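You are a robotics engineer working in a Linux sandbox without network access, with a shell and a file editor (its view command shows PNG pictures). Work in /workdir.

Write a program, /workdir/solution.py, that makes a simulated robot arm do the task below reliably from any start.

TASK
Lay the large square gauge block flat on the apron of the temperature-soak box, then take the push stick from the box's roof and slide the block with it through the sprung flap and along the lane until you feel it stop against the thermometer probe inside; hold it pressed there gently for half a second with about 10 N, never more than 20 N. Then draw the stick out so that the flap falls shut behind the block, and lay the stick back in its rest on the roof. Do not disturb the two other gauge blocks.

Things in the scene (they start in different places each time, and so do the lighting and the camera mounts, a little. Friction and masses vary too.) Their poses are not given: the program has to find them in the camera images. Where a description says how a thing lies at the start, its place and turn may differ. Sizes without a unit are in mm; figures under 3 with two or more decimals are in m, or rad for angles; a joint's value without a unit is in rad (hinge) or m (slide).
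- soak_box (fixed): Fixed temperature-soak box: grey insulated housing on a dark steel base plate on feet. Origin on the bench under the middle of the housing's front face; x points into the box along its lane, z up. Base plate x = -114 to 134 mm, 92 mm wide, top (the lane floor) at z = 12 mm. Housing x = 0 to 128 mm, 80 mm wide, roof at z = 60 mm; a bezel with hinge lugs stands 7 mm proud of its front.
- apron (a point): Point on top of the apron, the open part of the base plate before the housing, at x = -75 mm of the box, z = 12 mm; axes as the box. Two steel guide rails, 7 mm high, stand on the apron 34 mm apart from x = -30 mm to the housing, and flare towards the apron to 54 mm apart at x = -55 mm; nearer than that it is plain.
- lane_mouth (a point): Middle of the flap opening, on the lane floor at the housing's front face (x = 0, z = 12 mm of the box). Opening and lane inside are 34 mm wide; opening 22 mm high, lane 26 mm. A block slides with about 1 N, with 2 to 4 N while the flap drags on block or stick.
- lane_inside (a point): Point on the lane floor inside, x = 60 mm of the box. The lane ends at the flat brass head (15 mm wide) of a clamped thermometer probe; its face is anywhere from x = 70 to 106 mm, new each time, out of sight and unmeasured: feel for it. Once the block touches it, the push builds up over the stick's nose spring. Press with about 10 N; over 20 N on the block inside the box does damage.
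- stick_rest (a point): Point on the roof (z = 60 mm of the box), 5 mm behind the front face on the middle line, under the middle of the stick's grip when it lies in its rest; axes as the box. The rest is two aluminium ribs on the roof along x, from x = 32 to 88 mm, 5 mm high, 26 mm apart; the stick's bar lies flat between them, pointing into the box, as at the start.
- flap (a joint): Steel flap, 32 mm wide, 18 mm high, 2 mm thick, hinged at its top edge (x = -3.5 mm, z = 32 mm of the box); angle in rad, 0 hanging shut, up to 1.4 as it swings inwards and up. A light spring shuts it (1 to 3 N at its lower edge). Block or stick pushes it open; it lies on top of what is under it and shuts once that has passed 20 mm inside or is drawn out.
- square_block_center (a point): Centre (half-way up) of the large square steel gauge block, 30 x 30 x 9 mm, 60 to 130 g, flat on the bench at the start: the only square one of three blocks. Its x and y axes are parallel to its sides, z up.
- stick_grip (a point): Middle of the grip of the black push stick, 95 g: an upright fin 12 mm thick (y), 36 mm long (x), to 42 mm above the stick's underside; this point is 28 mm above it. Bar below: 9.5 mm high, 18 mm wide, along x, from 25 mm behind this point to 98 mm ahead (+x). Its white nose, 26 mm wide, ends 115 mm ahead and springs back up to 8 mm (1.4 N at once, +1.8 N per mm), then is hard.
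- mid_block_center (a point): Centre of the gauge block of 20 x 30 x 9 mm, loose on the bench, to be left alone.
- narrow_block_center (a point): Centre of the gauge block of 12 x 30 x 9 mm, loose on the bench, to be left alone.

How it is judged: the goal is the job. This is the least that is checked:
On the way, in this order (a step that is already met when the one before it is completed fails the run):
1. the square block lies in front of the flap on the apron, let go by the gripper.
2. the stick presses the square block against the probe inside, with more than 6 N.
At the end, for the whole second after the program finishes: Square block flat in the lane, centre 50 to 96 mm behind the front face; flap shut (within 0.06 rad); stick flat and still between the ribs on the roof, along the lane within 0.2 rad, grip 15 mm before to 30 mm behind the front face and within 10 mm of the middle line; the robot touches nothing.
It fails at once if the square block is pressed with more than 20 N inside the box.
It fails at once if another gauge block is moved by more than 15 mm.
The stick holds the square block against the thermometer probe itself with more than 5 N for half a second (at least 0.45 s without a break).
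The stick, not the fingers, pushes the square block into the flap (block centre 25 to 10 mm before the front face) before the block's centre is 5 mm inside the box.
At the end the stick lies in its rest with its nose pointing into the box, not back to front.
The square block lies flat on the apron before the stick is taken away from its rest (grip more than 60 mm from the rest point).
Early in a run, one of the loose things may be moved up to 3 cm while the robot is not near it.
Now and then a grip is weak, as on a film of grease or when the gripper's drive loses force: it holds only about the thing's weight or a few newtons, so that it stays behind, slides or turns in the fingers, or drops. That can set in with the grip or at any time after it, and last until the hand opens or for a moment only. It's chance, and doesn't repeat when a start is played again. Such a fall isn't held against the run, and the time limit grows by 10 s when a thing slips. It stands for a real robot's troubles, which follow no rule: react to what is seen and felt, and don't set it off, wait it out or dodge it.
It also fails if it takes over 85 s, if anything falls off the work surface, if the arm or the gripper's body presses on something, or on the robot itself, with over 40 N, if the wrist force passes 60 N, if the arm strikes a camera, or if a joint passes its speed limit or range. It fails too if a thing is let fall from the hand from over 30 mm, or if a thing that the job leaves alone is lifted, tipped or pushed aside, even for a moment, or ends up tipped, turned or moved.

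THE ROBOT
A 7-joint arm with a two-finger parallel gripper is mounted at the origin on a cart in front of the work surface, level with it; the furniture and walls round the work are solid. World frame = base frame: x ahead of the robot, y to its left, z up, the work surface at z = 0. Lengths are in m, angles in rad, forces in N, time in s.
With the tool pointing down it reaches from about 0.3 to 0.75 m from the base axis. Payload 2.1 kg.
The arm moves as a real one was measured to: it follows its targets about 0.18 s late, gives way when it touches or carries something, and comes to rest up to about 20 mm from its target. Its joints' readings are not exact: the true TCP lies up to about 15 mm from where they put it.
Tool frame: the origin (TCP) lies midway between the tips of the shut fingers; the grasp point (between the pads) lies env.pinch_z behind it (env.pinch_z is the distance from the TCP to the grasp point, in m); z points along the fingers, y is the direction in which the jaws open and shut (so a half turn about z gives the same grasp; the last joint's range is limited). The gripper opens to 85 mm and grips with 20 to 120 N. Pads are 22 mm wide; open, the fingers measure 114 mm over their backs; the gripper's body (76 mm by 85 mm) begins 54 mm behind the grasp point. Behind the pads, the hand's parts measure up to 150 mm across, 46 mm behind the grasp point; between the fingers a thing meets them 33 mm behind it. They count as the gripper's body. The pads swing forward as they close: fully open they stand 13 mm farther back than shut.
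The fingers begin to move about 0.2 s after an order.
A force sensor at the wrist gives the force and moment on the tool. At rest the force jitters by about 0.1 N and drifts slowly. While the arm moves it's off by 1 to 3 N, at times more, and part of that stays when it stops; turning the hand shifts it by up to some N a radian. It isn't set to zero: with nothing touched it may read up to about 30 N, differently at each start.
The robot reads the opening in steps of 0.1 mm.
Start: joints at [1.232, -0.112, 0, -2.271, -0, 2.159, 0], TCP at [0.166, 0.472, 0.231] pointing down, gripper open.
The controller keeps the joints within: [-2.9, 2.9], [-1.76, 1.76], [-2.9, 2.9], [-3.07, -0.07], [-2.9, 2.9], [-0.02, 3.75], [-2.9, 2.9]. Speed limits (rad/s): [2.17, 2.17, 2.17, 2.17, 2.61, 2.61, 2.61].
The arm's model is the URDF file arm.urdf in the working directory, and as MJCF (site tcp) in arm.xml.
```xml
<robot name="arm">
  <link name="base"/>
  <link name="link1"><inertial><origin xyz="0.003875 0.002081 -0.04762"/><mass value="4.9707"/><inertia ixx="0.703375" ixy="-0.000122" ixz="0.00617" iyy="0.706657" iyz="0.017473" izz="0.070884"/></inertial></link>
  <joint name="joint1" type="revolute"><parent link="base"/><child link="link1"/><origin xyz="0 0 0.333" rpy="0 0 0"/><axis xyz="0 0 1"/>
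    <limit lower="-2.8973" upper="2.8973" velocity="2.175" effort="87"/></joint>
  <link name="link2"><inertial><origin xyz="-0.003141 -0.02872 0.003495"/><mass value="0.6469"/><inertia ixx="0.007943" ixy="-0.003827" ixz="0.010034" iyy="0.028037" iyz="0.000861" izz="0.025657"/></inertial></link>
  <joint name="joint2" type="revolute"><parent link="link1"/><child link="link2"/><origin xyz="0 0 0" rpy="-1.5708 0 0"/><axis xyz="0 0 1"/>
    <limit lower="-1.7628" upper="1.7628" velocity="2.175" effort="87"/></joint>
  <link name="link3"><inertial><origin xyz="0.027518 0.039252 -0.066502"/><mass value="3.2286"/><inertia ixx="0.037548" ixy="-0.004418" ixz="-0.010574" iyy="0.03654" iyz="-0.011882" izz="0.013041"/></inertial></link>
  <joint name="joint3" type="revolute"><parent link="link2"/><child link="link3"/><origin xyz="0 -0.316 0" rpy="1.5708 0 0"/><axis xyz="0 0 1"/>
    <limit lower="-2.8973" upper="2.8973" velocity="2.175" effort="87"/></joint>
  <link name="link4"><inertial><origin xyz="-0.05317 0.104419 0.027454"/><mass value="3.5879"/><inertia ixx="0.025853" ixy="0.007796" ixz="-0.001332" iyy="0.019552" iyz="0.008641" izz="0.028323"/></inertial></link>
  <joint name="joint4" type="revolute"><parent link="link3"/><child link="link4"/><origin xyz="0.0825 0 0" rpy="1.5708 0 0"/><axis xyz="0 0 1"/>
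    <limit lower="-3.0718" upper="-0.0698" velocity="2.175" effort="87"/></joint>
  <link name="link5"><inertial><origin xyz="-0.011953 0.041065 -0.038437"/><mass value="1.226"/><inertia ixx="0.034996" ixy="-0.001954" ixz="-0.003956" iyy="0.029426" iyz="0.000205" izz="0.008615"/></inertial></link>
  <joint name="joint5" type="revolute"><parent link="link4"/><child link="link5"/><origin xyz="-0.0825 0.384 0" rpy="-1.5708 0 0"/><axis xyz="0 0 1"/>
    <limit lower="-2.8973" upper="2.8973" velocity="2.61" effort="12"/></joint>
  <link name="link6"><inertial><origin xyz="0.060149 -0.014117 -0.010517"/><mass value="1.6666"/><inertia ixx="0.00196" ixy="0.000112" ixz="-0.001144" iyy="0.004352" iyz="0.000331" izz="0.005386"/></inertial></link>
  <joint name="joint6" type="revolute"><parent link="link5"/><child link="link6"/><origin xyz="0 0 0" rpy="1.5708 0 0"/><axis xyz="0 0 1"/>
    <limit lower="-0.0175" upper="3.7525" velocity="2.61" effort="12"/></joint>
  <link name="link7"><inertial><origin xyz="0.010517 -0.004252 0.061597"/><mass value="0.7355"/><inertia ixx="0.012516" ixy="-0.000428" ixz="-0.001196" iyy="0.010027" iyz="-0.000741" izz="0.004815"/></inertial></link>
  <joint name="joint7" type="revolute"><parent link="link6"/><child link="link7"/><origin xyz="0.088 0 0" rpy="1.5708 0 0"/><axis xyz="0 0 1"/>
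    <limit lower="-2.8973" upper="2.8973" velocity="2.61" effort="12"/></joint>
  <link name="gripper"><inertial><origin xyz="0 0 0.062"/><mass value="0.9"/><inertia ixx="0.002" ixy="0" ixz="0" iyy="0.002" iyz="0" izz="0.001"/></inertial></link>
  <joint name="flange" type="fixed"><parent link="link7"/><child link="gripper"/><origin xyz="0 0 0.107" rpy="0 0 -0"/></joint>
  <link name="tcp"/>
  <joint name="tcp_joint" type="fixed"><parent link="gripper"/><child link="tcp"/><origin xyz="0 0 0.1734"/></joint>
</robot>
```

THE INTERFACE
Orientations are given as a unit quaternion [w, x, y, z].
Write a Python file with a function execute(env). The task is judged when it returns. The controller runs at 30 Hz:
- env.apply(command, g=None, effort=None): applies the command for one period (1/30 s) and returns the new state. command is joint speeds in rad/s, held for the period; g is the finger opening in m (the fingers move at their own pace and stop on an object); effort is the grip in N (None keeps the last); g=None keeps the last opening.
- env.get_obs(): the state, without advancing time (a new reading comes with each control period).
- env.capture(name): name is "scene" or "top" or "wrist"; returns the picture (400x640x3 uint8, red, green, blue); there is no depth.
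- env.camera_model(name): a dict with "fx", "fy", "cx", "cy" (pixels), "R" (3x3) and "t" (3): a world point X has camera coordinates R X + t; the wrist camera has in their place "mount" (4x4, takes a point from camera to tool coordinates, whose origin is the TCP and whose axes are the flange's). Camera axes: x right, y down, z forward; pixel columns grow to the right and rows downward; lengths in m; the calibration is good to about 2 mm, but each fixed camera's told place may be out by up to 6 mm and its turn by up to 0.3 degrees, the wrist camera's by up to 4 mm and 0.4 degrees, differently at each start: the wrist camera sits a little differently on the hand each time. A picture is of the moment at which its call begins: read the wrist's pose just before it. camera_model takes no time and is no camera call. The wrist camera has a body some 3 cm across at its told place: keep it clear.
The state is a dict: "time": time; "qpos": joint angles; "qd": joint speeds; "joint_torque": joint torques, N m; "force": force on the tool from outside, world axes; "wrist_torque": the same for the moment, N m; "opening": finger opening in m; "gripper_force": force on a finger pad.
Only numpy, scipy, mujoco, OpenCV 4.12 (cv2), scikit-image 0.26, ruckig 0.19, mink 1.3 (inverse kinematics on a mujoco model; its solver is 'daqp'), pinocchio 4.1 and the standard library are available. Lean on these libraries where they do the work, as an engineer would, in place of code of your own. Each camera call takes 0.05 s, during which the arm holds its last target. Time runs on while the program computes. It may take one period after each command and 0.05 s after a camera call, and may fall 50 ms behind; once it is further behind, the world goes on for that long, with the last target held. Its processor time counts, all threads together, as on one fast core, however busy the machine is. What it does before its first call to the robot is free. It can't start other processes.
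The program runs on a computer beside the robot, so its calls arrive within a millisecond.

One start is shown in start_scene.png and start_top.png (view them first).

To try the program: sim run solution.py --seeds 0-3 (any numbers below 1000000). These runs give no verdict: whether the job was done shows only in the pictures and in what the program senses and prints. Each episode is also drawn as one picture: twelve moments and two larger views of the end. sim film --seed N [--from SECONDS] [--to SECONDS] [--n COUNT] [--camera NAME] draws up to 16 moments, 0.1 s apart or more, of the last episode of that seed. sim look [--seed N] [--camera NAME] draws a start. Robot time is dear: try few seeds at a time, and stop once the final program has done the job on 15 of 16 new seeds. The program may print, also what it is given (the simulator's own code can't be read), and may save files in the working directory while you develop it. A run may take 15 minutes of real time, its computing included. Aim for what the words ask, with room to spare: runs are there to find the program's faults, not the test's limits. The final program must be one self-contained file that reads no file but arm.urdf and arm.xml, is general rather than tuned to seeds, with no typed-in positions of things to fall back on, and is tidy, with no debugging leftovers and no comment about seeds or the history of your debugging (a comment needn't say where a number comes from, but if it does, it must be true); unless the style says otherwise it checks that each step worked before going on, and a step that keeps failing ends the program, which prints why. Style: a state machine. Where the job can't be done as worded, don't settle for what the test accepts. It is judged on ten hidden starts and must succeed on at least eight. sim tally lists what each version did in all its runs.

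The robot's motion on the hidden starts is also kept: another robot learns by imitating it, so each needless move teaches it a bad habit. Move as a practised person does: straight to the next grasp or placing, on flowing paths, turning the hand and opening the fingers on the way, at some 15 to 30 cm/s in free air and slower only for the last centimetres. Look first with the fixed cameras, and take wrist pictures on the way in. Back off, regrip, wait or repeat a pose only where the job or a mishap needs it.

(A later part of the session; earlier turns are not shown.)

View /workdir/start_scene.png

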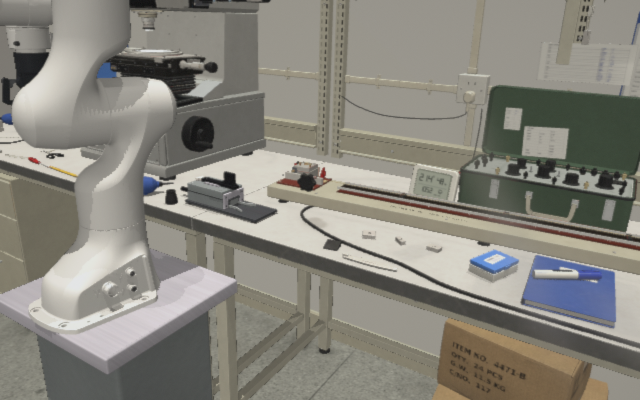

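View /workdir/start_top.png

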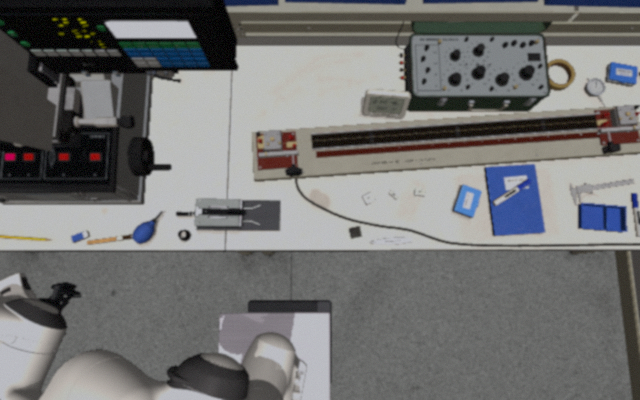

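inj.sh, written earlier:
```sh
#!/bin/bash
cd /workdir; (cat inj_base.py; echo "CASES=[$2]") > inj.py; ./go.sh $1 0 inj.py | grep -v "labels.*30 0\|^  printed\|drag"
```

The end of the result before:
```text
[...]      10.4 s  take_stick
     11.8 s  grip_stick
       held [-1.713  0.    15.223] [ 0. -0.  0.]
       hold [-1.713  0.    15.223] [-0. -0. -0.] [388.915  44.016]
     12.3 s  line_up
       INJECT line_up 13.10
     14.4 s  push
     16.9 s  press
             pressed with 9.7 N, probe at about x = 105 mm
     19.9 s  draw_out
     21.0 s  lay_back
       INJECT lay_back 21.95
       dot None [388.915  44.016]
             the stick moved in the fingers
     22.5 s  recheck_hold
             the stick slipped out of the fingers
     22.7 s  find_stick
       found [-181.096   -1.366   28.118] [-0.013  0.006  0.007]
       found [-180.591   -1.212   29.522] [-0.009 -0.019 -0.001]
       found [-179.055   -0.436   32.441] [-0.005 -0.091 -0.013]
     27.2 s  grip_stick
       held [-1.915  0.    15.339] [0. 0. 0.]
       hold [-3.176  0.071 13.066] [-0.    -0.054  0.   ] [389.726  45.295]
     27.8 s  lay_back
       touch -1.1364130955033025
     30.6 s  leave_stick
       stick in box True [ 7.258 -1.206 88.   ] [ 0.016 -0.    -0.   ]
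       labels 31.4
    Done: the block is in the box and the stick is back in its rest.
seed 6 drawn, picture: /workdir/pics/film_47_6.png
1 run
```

```bash
cd /workdir; python - <<'E'
from ed import sub
sub('src/f_job.py',("""            level = self.ground(carry(T, [0.01, 0, 0])) + GRIP_HEIGHT
            if abs(level - T[2, 3]) < 25 * MM and abs(angles(T)[1]) < 0.16:
""","""            level, ahead = (self.ground(carry(T, [x, 0, 0])) + GRIP_HEIGHT for x in (0.025, 0.08))
            if level == ahead and abs(level - T[2, 3]) < 25 * MM and abs(angles(T)[1]) < 0.16:
"""))
E
./inj.sh 7 "('line_up',.75,5,.15,1),('press',1.0,3,.15,1)" | tail -n +12; python - <<'E'
from show import *
c,l,p=load(7); print([(round(x[1]['time'],1),round(x[1]['opening']*1e3,1),round(x[1]['gripper_force'],1)) for x in l[::6] if x[1]['time']>12][:40])
E
```

```text
      9.5 s  leave_block
       block in box [-75.877  -0.942  21.   ] 0.0005279524091159615
      9.9 s  take_stick
     11.3 s  grip_stick
       held [-1.505  0.    15.247] [ 0.    -0.001  0.   ]
       hold [-1.505  0.    15.247] [-0.    -0.001 -0.   ] [380.507  43.775]
     11.9 s  line_up
             the grip on the stick gave way
     12.0 s  recheck_hold
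       hold [-2.216 -0.041 13.355] [-0.     0.086 -0.   ] [376.677  54.334]
     12.3 s  set_down
       INJECT line_up 12.64
       touch -0.50922192465086
     13.5 s  find_stick
       found [ 5.927  0.137 88.102] [ 0.009 -0.011 -0.003]
       found [ 5.82   0.157 88.175] [ 0.01  -0.017 -0.004]
       found [ 5.845  0.16  88.227] [ 0.01  -0.017 -0.005]
     17.0 s  grip_stick
       held [-2.305  0.    14.904] [ 0. -0.  0.]
       hold [-1.785 -0.013 14.003] [-0.     0.017  0.   ] [379.522  46.578]
     17.6 s  line_up
     19.6 s  push
     22.0 s  press
       INJECT press 23.04
             pressed with 9.6 N, probe at about x = 80 mm
     24.0 s  draw_out
     24.9 s  lay_back
             the grip on the stick gave way
     26.6 s  recheck_hold
       hold [-2.492 -0.051 12.119] [-0.     0.099 -0.   ] [375.94   56.693]
     26.9 s  set_down
       touch -1.7475750174960059
     28.1 s  leave_stick
       stick in box True [ 5.41  -0.861 88.   ] [ 0.009 -0.    -0.   ]
       labels 28.9
    Done: the block is in the box and the stick is back in its rest.
seed 7 drawn, picture: /workdir/pics/film_48_7.png
1 run
[(12.1, 11.7, 15.7), (12.4, 11.7, 15.3), (12.6, 11.7, 15.2), (12.8, 11.7, 15.0), (13.0, 12.0, 5.6), (13.2, 12.0, 5.3), (13.4, 12.0, 5.3), (13.6, 30.2, 0.0), (13.8, 45.0, 0.0), (14.0, 45.0, 0.0), (14.2, 45.0, 0.0), (14.4, 45.0, 0.0), (14.6, 45.0, 0.0), (14.8, 45.0, 0.0), (15.0, 45.0, 0.0), (15.2, 45.0, 0.0), (15.4, 45.0, 0.0), (15.7, 45.0, 0.0), (15.9, 45.0, 0.0), (16.1, 45.0, 0.0), (16.3, 45.0, 0.0), (16.5, 45.0, 0.0), (16.7, 45.0, 0.0), (16.9, 45.0, 0.0), (17.1, 45.0, 0.0), (17.3, 26.7, 0.0), (17.5, 10.8, 80.0), (17.8, 10.8, 80.0), (18.1, 10.8, 80.0), (18.3, 10.8, 80.0), (18.6, 10.8, 80.0), (18.8, 10.8, 80.0), (19.0, 10.8, 80.0), (19.3, 10.8, 80.0), (19.5, 10.8, 80.0), (19.8, 10.8, 80.0), (20.0, 10.8, 80.1), (20.3, 10.8, 80.1), (20.5, 10.8, 80.1), (20.7, 10.8, 80.1)]
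```

```bash
cd /workdir; cat > e4.py <<'E'
from ed import sub
s=open('src/f_job.py').read()
a=s.index('    def close_on'); b=s.index('    def let_go')
s=s[:a]+'''    def close_on(self, width, effort, tolerance=3.5 * MM):
        """Shut the fingers and check that they hold something of this width; a weak grip is taken again."""
        arm, widths = self.arm, []

        def settled():
            widths.append(arm.obs["opening"])
            return len(widths) > 7 and widths[-3] - widths[-1] < 0.3 * MM and widths[-1] < max(widths) - 2 * MM

        self.bump_limit = None
        for _ in range(2):
            widths.clear()
            arm.grip(0.0, effort)
            self.wait(1.5, settled)
            if abs(arm.obs["opening"] - width) > tolerance:
                raise Mishap(f"the fingers closed to {arm.obs['opening'] / MM:.0f} mm, not {width / MM:.0f} mm")
            if self.wait(0.15, self.grip_is_firm) if not self.grip_is_firm() else True:
                return
            arm.grip(width + 12 * MM)
            self.wait(1.0, lambda: arm.obs["opening"] > width + 8 * MM)
        raise Mishap("the grip has no force")

'''+s[b:]
open('src/f_job.py','w').write(s)
sub('src/f_job.py',("if self.wait(0.15, self.grip_is_firm) if not self.grip_is_firm() else True:","if self.grip_is_firm():"),
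("""        arm.go(arm.goal + self.PULL_OUT * out, 0.08, 0.3)
""","""        self.bump_limit, self.idle_force = 12.0, arm.force()
        arm.go(arm.goal + self.PULL_OUT * out, 0.08, 0.3)
"""),
("frame([0, 0, 0.065])","frame([0, 0, 0.04])"),
("""            arm.go(self.stick_grasp(above), speed, 0.35, np.inf)
            self.follow(0.15)
            self.see_stick(self.shoot(), lattice((0.004, 0.001), (0.004, 0.001), None, None, None, (0.04, 0.02)))
""","""            if arm.goal[2] > self.stick_grasp(above + 10 * MM)[2]:
                arm.go(self.stick_grasp(above), speed, 0.35, np.inf)
                self.follow(0.15)
                self.see_stick(self.shoot(), lattice((0.004, 0.001), (0.004, 0.001), None, None, None, (0.04, 0.02)))
"""),("((55 * MM, 0.18), (15 * MM, 0.1))","((60 * MM, 0.18), (25 * MM, 0.1))"))
E
python e4.py; ./inj.sh 9 "('place_block',0,.6,3,1),('push',1.0,1.0,3,1),('lay_back',.15,.4,3,1)" | tail -n +5
```

```text
      3.6 s  approach_block
       room [0.015 0.016] [3.281 0.45  0.    0.05  1.   ]
      4.6 s  pull_block_out
seed 9 drawn, picture: /workdir/pics/film_49_9.png
1 run
```

```bash
cd /workdir; cat out.txt | cut -c1-200; OMP_NUM_THREADS=1 python v6.py 9 4.4 9 | cut -c1-130
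```

View /workdir/pics/film_49_9.png

```text
seed 9: stopped at 5.26 s: the force at the wrist passed 60 N (5.26 s, 0.34 s of it while the program computed)
  peaks (forces smoothed over 0.04 s; joint_speed as a share of its limit): {'wrist_N': 69.54, 'joint_speed': 1.03}
  printed:
      0.0 s  survey
      0.5 s  fly_to_block
      3.6 s  approach_block
       labels 3.6 30 0.94 0.02 11,-1 |
       labels 3.9 30 0.95 0.04 0,1 |
       labels 4.1 30 0.93 0.06 -0,1 |
       labels 4.4 30 0.95 0.06 -0,1 |
       room [0.015 0.016] [3.281 0.45  0.    0.05  1.   ]
      4.6 s  pull_block_out
seed 9 drawn, picture: /workdir/pics/film_49_9.png
1 run
Traceback (most recent call last):
  File "/workdir/v6.py", line 3, in <module>
    c,l,p=load(s); k=Kinematics(); U=np.diag([-1.,1,-1,1])
          ~~~~^^^
  File "/workdir/show.py", line 4, in load
    def load(s): return pickle.load(open(f'd/r{s}.pkl','rb'))
                                    ~~~~^^^^^^^^^^^^^^^^^^^^
FileNotFoundError: [Errno 2] No such file or directory: 'd/r9.pkl'
```

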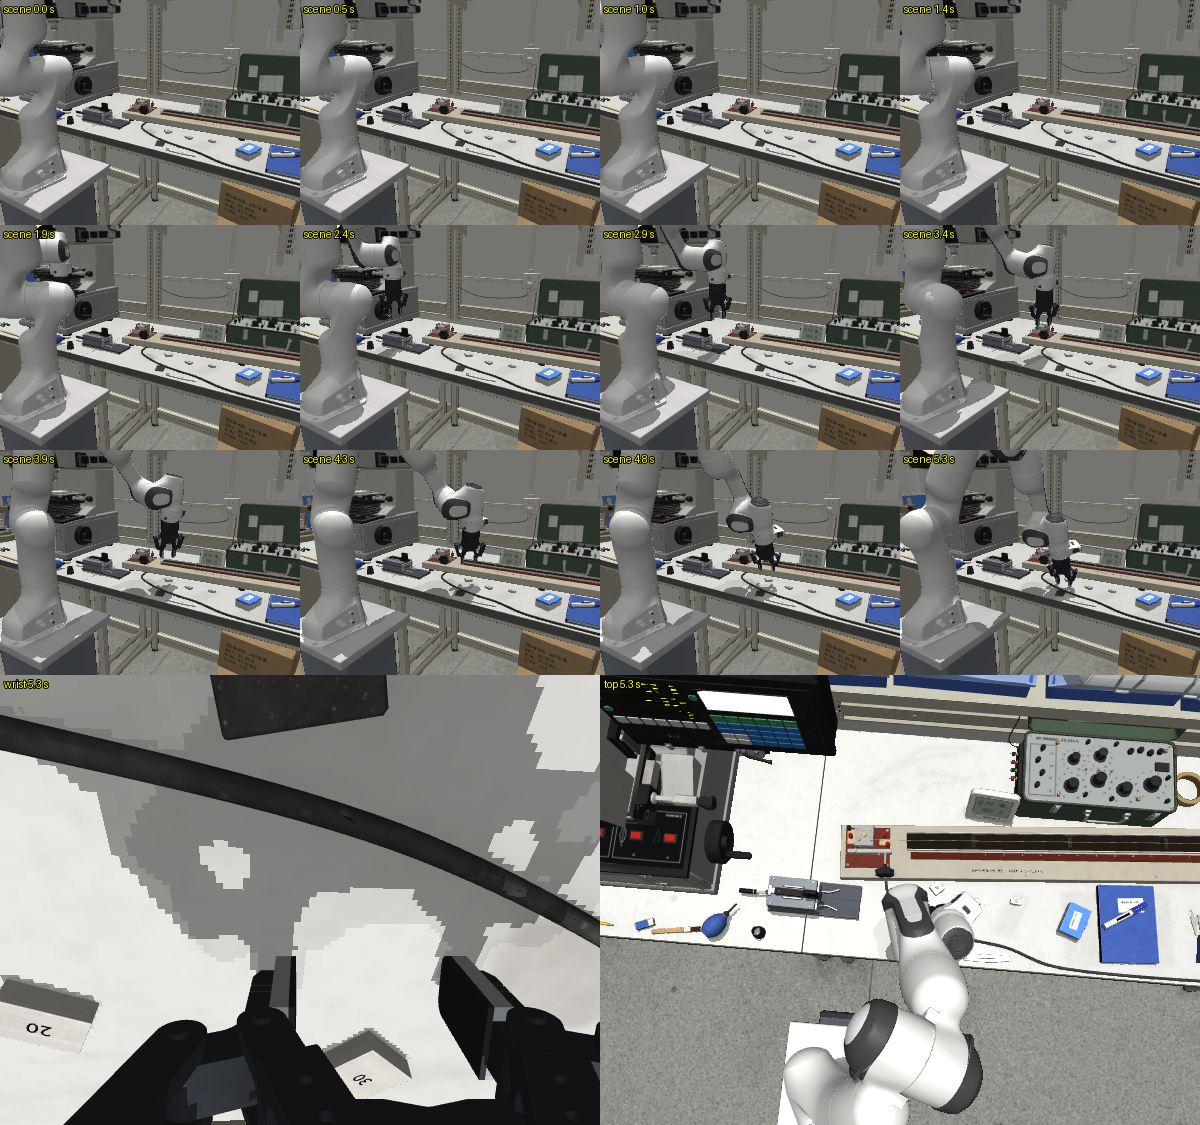

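```bash
cd /workdir; python - <<'E'
from ed import sub
sub('src/e_arm.py',("""        # The elbow swings out for a sideways lean of the hand; this keeps the wrist from spinning when it is stretched.
        self.elbow = mink.PostureTask(self.kin.model, cost=[0, 0, 0.004, 0, 0.003, 0, 0])
        self.elbow.set_target(np.zeros(7))
""","""        self.posture = mink.PostureTask(self.kin.model, cost=0.1 * np.eye(7)[self.ELBOW_SWING])
        self.posture.set_target(np.zeros(7))
        self.idle_joint = self.ELBOW_SWING
"""),("self.reach, self.elbow]","self.reach, self.posture]"),
("    TURN_SPEED = np.array([1.1, 0.4, 0.4])\n","""    TURN_SPEED = np.array([1.1, 0.3, 0.3])
    # One of these two joints is kept at zero. With the hand upright both are, and they can change roles.
    ELBOW_SWING, FOREARM_ROLL = 2, 4
"""),
("""        self.reading_error[0] += 0.25""","""        if norm(self.plan(now)[4:]) < 0.002:
            self.posture.set_cost(0.1 * np.eye(7)[self.idle_joint])
        self.reading_error[0] += 0.25"""))
s=open('src/f_job.py').read()
sub('src/f_job.py',
("arm.steer(self.block_grasp(CLUTTER_HEIGHT))","arm.steer(hover())"),("arm.go(self.block_grasp(CLUTTER_HEIGHT), 0.11","arm.go(hover(), 0.11"),
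("""        def look(shot):
            if self.see_block(shot, 0.08 if self.sightings else 0.12):
                if abs(angles(self.here())[1]) < 0.25:
                    self.views.append(ClutterView(shot, scene.camera(shot.q), scene.tool(shot.q), scene.pose["block"]))
""","""        def hover():
            return self.block_grasp(CLUTTER_HEIGHT) * [1, 1, 1, 1, not self.grasp.pull, 1]

        def look(shot):
            if self.see_block(shot, 0.08 if self.sightings else 0.12):
                self.views.append(ClutterView(shot, scene.camera(shot.q), scene.tool(shot.q), scene.pose["block"]))
"""),
("""        arm.go(grasp + 12 * MM * out + [0, 0, 5 * MM, 0, 0, 0], 0.07, 0.4, np.inf)
""","""        # Leaning towards the base stretches the wrist out, and then the forearm would have to spin.
        arm.idle_joint = arm.FOREARM_ROLL
        self.follow()
        self.wait(2 * DT)
        arm.idle_joint = arm.ELBOW_SWING
        arm.go(self.block_grasp(CLUTTER_HEIGHT) + 12 * MM * out, 0.07, 0.5)
        arm.go(grasp + 12 * MM * out + [0, 0, 5 * MM, 0, 0, 0], 0.07, 0.4, 0.2)
"""))
sub('src/e_arm.py',("if norm(self.plan(now)[4:]) < 0.002:","if norm(self.plan(now)[4:]) + norm(self.goal[4:]) < 0.002:"))
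E
cat > v7.py <<'E'
from show import *
exec(open('src/e_arm.py').read())
class Env:
    def get_obs(s): return dict(qpos=[1.232,-.112,0,-2.271,0,2.159,0],force=[0,0,0],time=0)
for idle,leans in ((4,(.7,)),(2,(.15,-.3))):
 for xy in ((.55,-.42),(.53,-.25),(.55,-.5),(.52,-.17),(.44,-.2)):
  for l in leans:
   r=[];q6=[]
   for h in ((2.2,2.6,3.0,3.4,3.8,4.1) if l>0 else (0,.4,.8)):
    A=Arm(Env(),None); P=[A.base,np.r_[xy,.06,h,0,0],np.r_[xy,.02,h,l,0]]; Q=[];e=0
    for a,b in zip(P,P[1:]):
        for u in np.linspace(0,1,60):
            T=tool_frame(a+u*(b-a)); A.reach.set_target(mink.SE3.from_matrix(T))
            for _ in range(2): A.ik.integrate_inplace(mink.solve_ik(A.ik,[A.reach,A.posture],1.,'daqp',1e-8,limits=A.limits),1.)
            Q.append(A.ik.q); e=max(e,norm((A.kin(A.ik.q)[0]-T)[:3,3]))
        A.posture.set_cost(.1*np.eye(7)[idle])
    dur=norm((P[2]-P[1])[3:]/A.TURN_SPEED); Q=np.array(Q); r.append(abs(np.diff(Q[60:],axis=0)).max()*59/dur); q6.append(e*1e3)
   print(idle,xy,l,np.array(r),np.array(q6),Q[60,[1,5]])
E
OMP_NUM_THREADS=1 python v7.py
```

```text
4 (0.55, -0.42) 0.7 [0.54 0.56 0.49 0.47 0.49 0.5 ] [0. 0. 0. 0. 0. 0.] [0.67 2.29]
4 (0.53, -0.25) 0.7 [0.54 0.58 0.53 0.65 0.79 0.85] [ 0.   14.17  0.75  0.    0.    0.  ] [0.39 2.48]
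4 (0.55, -0.5) 0.7 [0.6  0.61 0.52 0.4  0.4  0.45] [0. 0. 0. 0. 0. 0.] [0.84 2.16]
4 (0.52, -0.17) 0.7 [0.76 0.64 0.62 0.72 0.96 1.06] [ 0.   16.74 20.46  0.    0.    0.  ] [0.3  2.54]
4 (0.44, -0.2) 0.7 [1.15 0.85 0.74 1.39 1.8  1.98] [ 0.   39.72 25.99  0.    0.    0.  ] [0.16 2.62]
2 (0.55, -0.42) 0.15 [0.64 0.66 0.6  0.51 0.48 0.41] [0. 0. 0. 0. 0. 0.] [0.67 2.29]
2 (0.55, -0.42) -0.3 [0.78 0.6  0.43] [0. 0. 0.] [0.67 2.29]
2 (0.53, -0.25) 0.15 [0.67 0.66 0.63 0.76 0.72 0.62] [0. 0. 0. 0. 0. 0.] [0.39 2.48]
2 (0.53, -0.25) -0.3 [1.5  0.99 0.64] [0. 0. 0.] [0.39 2.48]
2 (0.55, -0.5) 0.15 [0.7  0.71 0.61 0.45 0.41 0.36] [0. 0. 0. 0. 0. 0.] [0.84 2.16]
2 (0.55, -0.5) -0.3 [0.61 0.49 0.37] [0. 0. 0.] [0.84 2.16]
2 (0.52, -0.17) 0.15 [0.9  0.65 0.66 0.88 0.88 0.76] [0. 0. 0. 0. 0. 0.] [0.3  2.54]
2 (0.52, -0.17) -0.3 [2.14 1.28 0.79] [0.47 0.   0.  ] [0.3  2.54]
2 (0.44, -0.2) 0.15 [1.29 0.71 0.98 1.31 1.08 0.86] [0. 0. 0. 0. 0. 0.] [0.16 2.62]
2 (0.44, -0.2) -0.3 [2.24 1.3  0.83] [0. 0. 0.] [0.16 2.62]
```

```bash
cd /workdir; python - <<'E'
from ed import sub
sub('src/e_arm.py',("orientation_cost=0.5","orientation_cost=0.05"))
sub('src/f_job.py',("for lean in (-0.3, -0.15, 0, 0.15)","for lean in (-0.15, 0, 0.15)"),
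("            return self.block_grasp(CLUTTER_HEIGHT) * [1, 1, 1, 1, not self.grasp.pull, 1]\n","            return self.block_grasp(CLUTTER_HEIGHT, upright=self.grasp.pull)\n"),
("def block_grasp(self, height):","def block_grasp(self, height, upright=False):"),
("""self.grasp, self.scene.pose["block"]
        xy =""","""self.grasp, self.scene.pose["block"]
        lean = 0.0 if upright else lean
        xy ="""),
("""        self.grasp = self.grasp._replace(lean=0, shift=0)
        arm.go(self.withdrawn(CLUTTER_HEIGHT + 5 * MM), 0.13, 0.35)
        arm.go(self.block_grasp(0.09), 0.13, 0.4, 0.3)
        self.follow(0.5)
""","""        arm.go(self.withdrawn(CLUTTER_HEIGHT + 5 * MM), 0.13, 0.35)
        arm.go(self.block_grasp(0.08, upright=True), 0.13, 0.4, 0.3)
        self.follow()
        self.grasp = self.grasp._replace(lean=0)
"""),
("""        self.debug = room[cost.argmin()], cost.min()  #DBG
""","""        self.debug = room[cost.argmin()], cost.min()  #DBG
        k = np.where(pull, 9, cost).argmin(); print("   plain", np.array(options[k]), "room %.1f cost %.1f" % (room[k] / MM, cost[k] / MM), np.array(self.grasp))  #DBG
"""))
E
OMP_NUM_THREADS=1 python v7.py | head -5;  ./inj.sh 9 "('place_block',0,.6,3,1),('push',1.0,1.0,3,1),('lay_back',.15,.4,3,1)"
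```

```text
4 (0.55, -0.42) 0.7 [0.54 0.56 0.49 0.47 0.49 0.5 ] [0. 0. 0. 0. 0. 0.] [0.67 2.29]
4 (0.53, -0.25) 0.7 [0.54 0.58 0.53 0.65 0.79 0.85] [0.   0.23 0.01 0.   0.   0.  ] [0.39 2.48]
4 (0.55, -0.5) 0.7 [0.6  0.61 0.52 0.4  0.4  0.45] [0. 0. 0. 0. 0. 0.] [0.84 2.16]
4 (0.52, -0.17) 0.7 [0.76 0.57 0.58 0.72 0.96 1.06] [0.   0.28 0.34 0.   0.   0.  ] [0.3  2.54]
4 (0.44, -0.2) 0.7 [1.15 0.65 0.74 1.39 1.8  1.98] [0.   0.7  0.46 0.   0.   0.  ] [0.16 2.62]
seed 9: ran (67.4 s, 0.42 s of it while the program computed)
  peaks (forces smoothed over 0.04 s; joint_speed as a share of its limit): {'wrist_N': 12.55, 'joint_speed': 0.67}
      0.0 s  survey
      0.5 s  fly_to_block
       plain [3.927 0.15  0.004 0.038 0.   ] room 2.6 cost 10.3 [3.927 0.15  0.004 0.038 0.   ]
      3.6 s  approach_block
       plain [3.927 0.15  0.004 0.038 0.   ] room 2.6 cost 6.7 [3.927 0.15  0.004 0.038 0.   ]
       plain [3.937 0.15  0.004 0.038 0.   ] room -13.4 cost 46.8 [3.337 0.45  0.    0.05  1.   ]
       plain [3.909 0.15  0.004 0.038 0.   ] room -12.7 cost 48.8 [3.309 0.45  0.    0.05  1.   ]
       plain [3.895 0.15  0.004 0.038 0.   ] room -12.2 cost 47.7 [3.295 0.45  0.    0.05  1.   ]
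       room [0.015 0.016] [3.295 0.45  0.    0.05  1.   ]
      4.3 s  pull_block_out
       touch -2.678900957419946
             the hand met something with 13 N
      8.8 s  retry_grasp
     11.7 s  approach_block
       plain [3.895 0.15  0.004 0.038 0.   ] room -12.2 cost 57.1 [2.924 0.45  0.    0.05  1.   ]
       plain [3.883 0.15  0.004 0.038 0.   ] room -12.9 cost 61.8 [2.913 0.45  0.    0.05  1.   ]
       plain [3.888 0.15  0.004 0.038 0.   ] room -13.1 cost 62.3 [2.917 0.45  0.    0.05  1.   ]
       room [0.009 0.025] [2.917 0.45  0.    0.05  1.   ]
     12.1 s  pull_block_out
       touch -1.9082625431648585
       reached [ 2.748 -0.665  0.256]
     21.9 s  approach_block
       plain [3.883 0.    0.    0.045 0.   ] room 14.6 cost 1.9 [3.883 0.    0.    0.045 0.   ]
       plain [3.902 0.    0.    0.045 0.   ] room 14.1 cost 0.1 [3.902 0.    0.    0.045 0.   ]
       plain [3.899 0.    0.    0.045 0.   ] room 12.5 cost 0.0 [3.899 0.    0.    0.045 0.   ]
       plain [3.9   0.    0.    0.045 0.   ] room 14.8 cost 0.0 [3.9   0.    0.    0.045 0.   ]
       plain [3.893 0.    0.    0.045 0.   ] room 15.0 cost 0.0 [3.893 0.    0.    0.045 0.   ]
       room [0.015 0.   ] [3.893 0.    0.    0.045 0.   ]
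     22.7 s  grasp_block
       offset [ 0.362 -0.61   5.496] 0.028272000000000002
     24.3 s  place_block
       INJECT place_block 24.32
             the square block slipped out of the fingers
     25.2 s  search_block
       block in box [-313.496  -31.524    9.   ] 0.7760606760410989
     27.1 s  approach_block
       plain [3.887 0.    0.    0.045 0.   ] room 14.0 cost 0.9 [3.887 0.    0.    0.045 0.   ]
       plain [3.895 0.    0.    0.045 0.   ] room 10.7 cost 0.7 [3.895 0.    0.    0.045 0.   ]
       plain [3.897 0.    0.    0.045 0.   ] room 10.6 cost 0.8 [3.897 0.    0.    0.045 0.   ]
       plain [3.898 0.    0.    0.045 0.   ] room 10.5 cost 1.0 [3.898 0.    0.    0.045 0.   ]
       room [0.011 0.001] [3.898 0.    0.    0.045 0.   ]
     27.7 s  grasp_block
       offset [-0.041 -0.78   5.537] 0.028158000000000002
     29.3 s  place_block
       touch 0.7434361033585822
     33.6 s  leave_block
       block in box [-76.627  -0.477  21.   ] 0.014400366868312475
     33.9 s  take_stick
     35.3 s  grip_stick
       held [-2.46   0.    15.389] [0.    0.001 0.   ]
       hold [-2.46   0.    15.389] [-0.     0.001  0.   ] [390.217  45.088]
     35.9 s  line_up
     38.0 s  push
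       INJECT push 38.99
       dot None [390.217  45.088]
             the stick moved in the fingers
     39.6 s  recheck_hold
       hold [-30.58    0.389  17.318] [0.001 0.113 0.001] [381.209 134.231]
     39.9 s  set_down
             the stick slipped out of the fingers
     40.2 s  find_stick
       found [-148.351    1.356   61.838] [0.013 0.063 0.008]
       found [-150.071    0.811   53.597] [ 0.014  0.087 -0.01 ]
       found [-151.562    1.03    48.335] [ 0.015  0.039 -0.032]
     45.2 s  grip_stick
       held [-1.59   0.    15.332] [ 0. -0.  0.]
       hold [-2.056  0.279  7.993] [-0.    -0.029  0.001] [387.206  43.233]
     45.8 s  push
     47.5 s  press
             pressed with 9.6 N, probe at about x = 95 mm
     50.3 s  draw_out
     51.3 s  lay_back
       INJECT lay_back 51.49
       dot None [387.206  43.233]
             the stick moved in the fingers
     52.0 s  recheck_hold
             the stick slipped out of the fingers
     52.2 s  find_stick
       found [-140.18    -4.888   67.061] [ 0.053 -0.077 -0.04 ]
         fit 55.11 stick False ('0.55', 82)
       found [-140.18    -4.888   67.061] [ 0.053 -0.077 -0.04 ]
         fit 55.76 stick False ('0.52', 81)
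       found [-140.18    -4.888   67.061] [ 0.053 -0.077 -0.04 ]
     56.7 s  grip_stick
             the fingers closed to 8 mm, not 12 mm
     57.2 s  find_stick
       found [-141.158   -4.339   61.148] [ 0.035 -0.017 -0.029]
       found [-142.641   -5.264   51.972] [ 0.032  0.055 -0.031]
       found [-143.868   -5.941   46.143] [ 0.035  0.014 -0.022]
     62.2 s  grip_stick
       held [-1.696  0.    15.538] [ 0. -0.  0.]
       hold [-1.74   0.122 10.446] [-0.001 -0.009  0.   ] [388.107  43.528]
     62.8 s  lay_back
       touch 0.9532355188104497
     65.2 s  leave_stick
       stick in box True [ 5.183 -0.806 88.   ] [-0. -0. -0.]
       labels 66.0
    Done: the block is in the box and the stick is back in its rest.
seed 9 drawn, picture: /workdir/pics/film_50_9.png
1 run
```

```bash
cd /workdir; OMP_NUM_THREADS=1 python v6.py 9 7.2 9 | cut -c1-100;  sim film --seed 9 --from 4 --to 9 --n 8 --camera wrist
```

View /workdir/pics/part_6_9.png

```text
7.21 [-36.4  -6.5  51. ] [-2.99  0.44  0.  ] err [-0.5 -1.3 -3.7] [-1.4 -1.6 -0.3] [ 0.4  0.2 -0.4  
7.28 [-34.1  -6.   46.8] [-2.99  0.44  0.  ] err [ 0.  -1.1 -4.5] [-1.7 -1.6 -0.9] [ 0.5  0.2 -0.4  
7.34 [-31.5  -5.1  42.3] [-2.99  0.45  0.  ] err [ 0.6 -0.5 -5.1] [-1.4 -1.4 -0.7] [ 0.4  0.2 -0.4  
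7.41 [-28.8  -4.2  37.9] [-2.99  0.45 -0.  ] err [ 1.1  0.  -5.4] [-1.7 -1.  -0.7] [ 0.4  0.2 -0.4  
7.47 [-26.3  -3.6  33.7] [-2.99  0.45 -0.  ] err [ 1.4  0.3 -5.5] [-2.6 -1.1 -1. ] [ 0.4  0.2 -0.3  
7.54 [-24.   -3.3  29.6] [-2.99  0.45 -0.  ] err [ 1.6  0.3 -5.4] [-1.9 -1.2 -1.1] [ 0.3  0.2 -0.3  
7.61 [-21.7  -3.   25.5] [-2.99  0.45 -0.  ] err [ 1.7  0.3 -5.3] [-2.  -0.6 -0.7] [ 0.3  0.2 -0.3  
7.67 [-19.5  -2.7  21.5] [-2.99  0.45 -0.  ] err [ 1.8  0.2 -5.2] [-2.  -1.3 -0.6] [ 0.3  0.2 -0.3  
7.74 [-17.2  -2.3  17.6] [-2.99  0.45 -0.  ] err [ 1.8  0.3 -5.1] [-1.5 -1.  -0.9] [ 0.3  0.2 -0.2  
7.81 [-15.1  -1.8  14. ] [-2.98  0.45  0.  ] err [ 1.9  0.5 -4.6] [-1.3 -1.  -1.5] [ 0.2  0.2 -0.2  
7.88 [-13.1  -1.3  11.1] [-2.98  0.45  0.  ] err [ 1.9  0.7 -3.8] [-1.4 -0.6 -1.9] [ 0.2  0.1 -0.1  
7.94 [-11.8  -0.7   9.2] [-2.98  0.45  0.  ] err [ 1.8  1.  -2.8] [-1.5 -0.7 -1.4] [ 0.1  0.1 -0.1  
8.01 [-11.1  -0.5   8.4] [-2.98  0.45 -0.  ] err [ 1.4  1.1 -1.8] [-1.3 -0.9 -1.1] [ 0.  0. -0.  0. 
8.07 [-11.2  -0.5   7.9] [-2.98  0.45 -0.  ] err [ 0.9  1.  -1.3] [-1.5 -0.9 -0.9] [ 0.  0. -0.  0. 
8.14 [-11.5  -0.9   7.5] [-2.98  0.45 -0.  ] err [ 0.5  0.6 -0.9] [-1.8 -0.9 -0.8] [ 0.  0. -0. -0. 
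8.21 [-11.8  -1.2   6.6] [-2.99  0.45  0.  ] err [ 0.2  0.3 -0.7] [-1.4 -1.3 -0.7] [ 0.   0.  -0.1  
8.28 [-12.2  -1.2   5.4] [-2.99  0.45  0.  ] err [-0.2  0.3 -0.8] [-1.5 -1.3 -0.9] [ 0.1  0.  -0.1 -
8.34 [-12.4  -0.9   3.9] [-2.99  0.45 -0.  ] err [-0.4  0.6 -1.1] [-1.5 -1.  -0.9] [ 0.1  0.1 -0.   
8.41 [-12.3  -0.7   2.5] [-2.99  0.45 -0.  ] err [-0.3  0.8 -1.2] [-2.  -0.8 -1.3] [ 0.   0.1 -0.   
8.47 [-12.   -0.8   1.4] [-2.99  0.45 -0.  ] err [ 0.   0.7 -1.2] [-6.9  0.8  8. ] [ 0.  0. -0.  0. 
8.54 [-11.9  -0.8   1.4] [-2.99  0.45 -0.  ] err [0.1 0.7 0.1] [-9.9  1.2  9.8] [-0. -0. -0.  0.  0.
8.61 [-11.8  -0.8   1.6] [-2.99  0.45 -0.  ] err [0.1 0.9 2.6] [-7.9  1.4  5.2] [ 0. -0. -0. -0. -0.
8.68 [-11.7  -0.8   2.5] [-2.99  0.45  0.  ] err [0.2 0.6 2.7] [-1.5 -0.9 -1.9] [-0.  -0.1  0.  -0. 
8.74 [-11.5  -0.4   5. ] [-2.98  0.45  0.  ] err [1.  0.5 3.9] [-1.9 -0.5 -0.5] [-0.1 -0.1  0.1 -0.1
8.81 [-11.6   0.    6.8] [-2.98  0.45  0.01] err [2.6 0.3 2.7] [-1.2 -0.7 -0.2] [-0.1 -0.   0.1 -0. 
8.88 [-12.2   0.1   6.9] [-2.98  0.45  0.  ] err [2.7 0.1 1.7] [-1.5 -0.9 -1.3] [-0.  0. -0. -0. -0.
8.94 [-12.4  -0.1   6.8] [-2.98  0.45  0.  ] err [ 2.5 -0.1  1.6] [-1.6 -0.8 -1.3] [-0. -0. -0.  0. 
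picture: /workdir/pics/part_6_9.png
```

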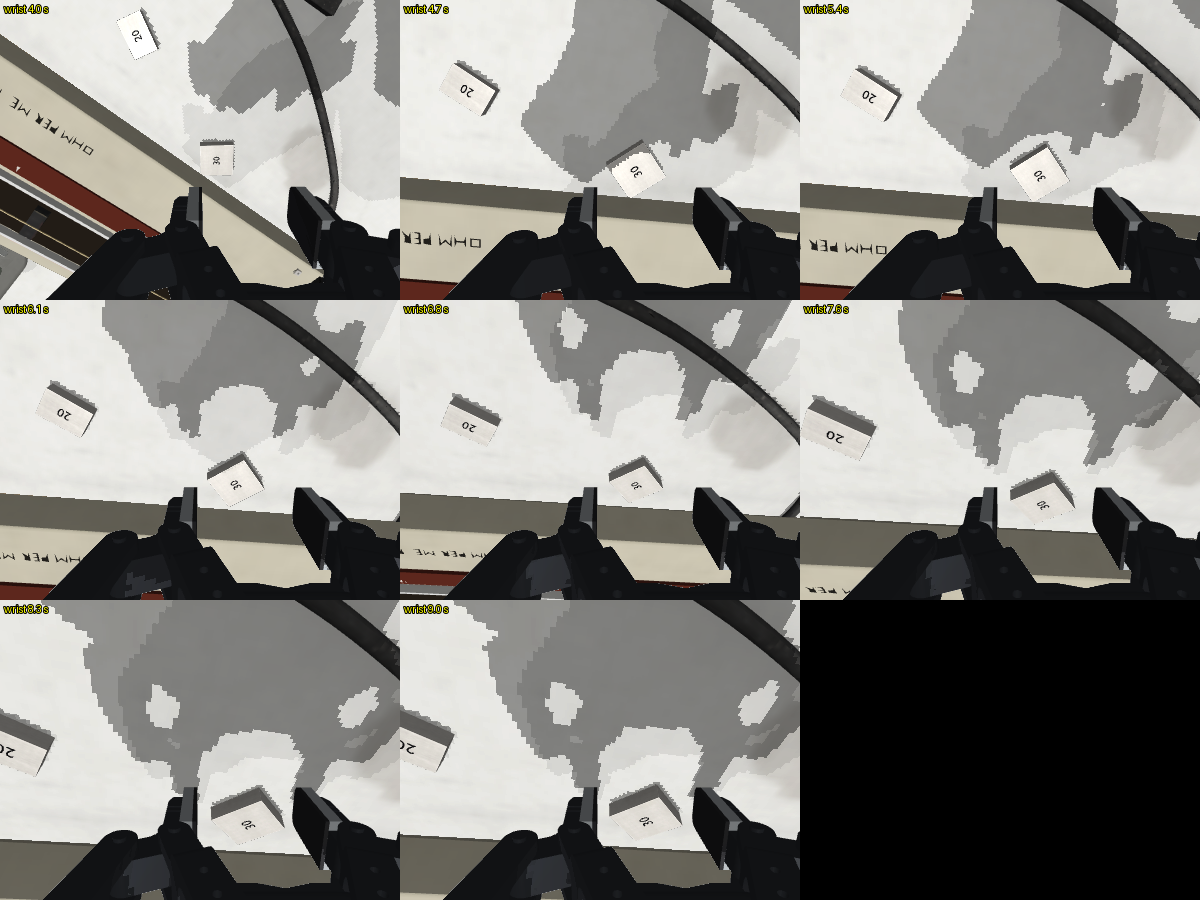

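```bash
cd /workdir; cat > e5.py <<'E'
from ed import sub
s=open('src/f_job.py').read()
a=s.index("            tries = [(T, [0.006"); b=s.index("                scene.put(\"stick\", T, spread)")
s=s[:a]+'''            # One picture tells the height poorly, so the pose in which it would rest is tried first.
            for T, spread in ((self.resting(T, camera, dot), [0.003, 0.003, 0.002, 0.03, 0.03, 0.04]),
                              (T, [0.006, 0.006, 0.006, 0.08, 0.08, 0.04])):
'''+s[b:]
open('src/f_job.py','w').write(s)
sub('src/f_job.py',("    def locate_stick(",'''    def resting(self, T, camera, dot):
        """The pose near T, with the dot at this pixel, in which the stick lies balanced on what is under it."""
        yaw, pitch, _ = angles(T)
        in_lane = pitch > -0.2 and carry(inv(self.scene.pose["box"]), T[:3, 3])[0] < -0.045
        xs, slopes = np.linspace(BAR[0, 0], NOSE_X, 36), np.linspace(-0.8, 0.2, 101)
        for _ in range(3):
            under = np.array([self.ground(carry(T, [x, 0, -GRIP_HEIGHT])) for x in xs]).clip(0, FLOOR if in_lane else ROOF)
            heights = (under + np.outer(np.sin(slopes), xs - STICK_BALANCE)).max(1)
            pitch = slopes[heights.argmin()]
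            dot_height = heights.min() + (frame(pitch=pitch)[2, :3] @ (STICK_DOT - [STICK_BALANCE, 0, -GRIP_HEIGHT]))
            T = frame(camera.lift(dot, dot_height), yaw, pitch) @ frame(-STICK_DOT)
        return T

    def locate_stick('''),
("""        self.touch_down(grasp + 12 * MM * out)
""","""        self.bump_limit = 22.0
        self.touch_down(grasp + 12 * MM * out)
"""))
sub('src/a_head.py',("GRIP_HEIGHT, NOSE_X, FIN_WIDTH = 28 * MM, 115 * MM, 12 * MM","GRIP_HEIGHT, NOSE_X, FIN_WIDTH, STICK_BALANCE = 28 * MM, 115 * MM, 12 * MM, 35 * MM"))
E
python e5.py; sed -i "s/,'dot',list(J.stick_dots(sh,.25))//" v8.py; export OMP_NUM_THREADS=1; python v8.py 9 40.5 52.5 57.4; cp m.png m2.png; python v8.py 6 23;  python v8.py 3 18 22.7 31.2;  python v8.py 5 15.3; python v8.py 7 14
```

View /workdir/m2.png

```text
42.375 box True exp [-153.63   -2.04   28.  ]
True [-153.91   -0.88   32.69] [ 0.03 -0.17  0.01] 0.8208955223880597 0.06244793999999998
54.125 box True exp [-136.05   -0.16   40.  ]
True [-144.67   -8.69   40.36] [0.05 0.   0.01] 0.746268656716418 0.054151229999999995
59.3417 box True exp [-140.19   -4.92   40.  ]
True [-141.16   -4.34   61.14] [ 0.03 -0.02 -0.03] 0.8636363636363636 0.04720239000000004
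24.5833 box True exp [ 7.6  -1.03 88.  ]
True [-179.09   -0.88   31.19] [-0.   -0.12 -0.  ] 0.9649122807017544 0.06376655999999997
19.7333 box True exp [-62.59  -0.27  40.  ]
True [-99.84  -0.88  40.  ] [ 0.02  0.   -0.  ] 1.0 0.024322929999999965
24.3833 box True exp [-69.6   -0.27  40.  ]
True [-99.26  -0.85  40.18] [ 0.02 -0.   -0.01] 0.9827586206896551 0.05052023
32.9667 box True exp [-132.95   -1.59   40.  ]
True [-73.97  -1.11  40.  ] [ 0.01  0.   -0.  ] 0.85 0.053738640000000004
16.8167 box True exp [-217.34    0.87   40.  ]
True [-179.66   -9.13   31.2 ] [ 0.19 -0.14  0.  ] 1.0 0.057685949999999986
14.9417 box True exp [ 5.48  0.63 88.  ]
True [ 5.92  0.14 88.1 ] [ 0.01 -0.01 -0.  ] 0.9879518072289156 0.06455915000000001
```

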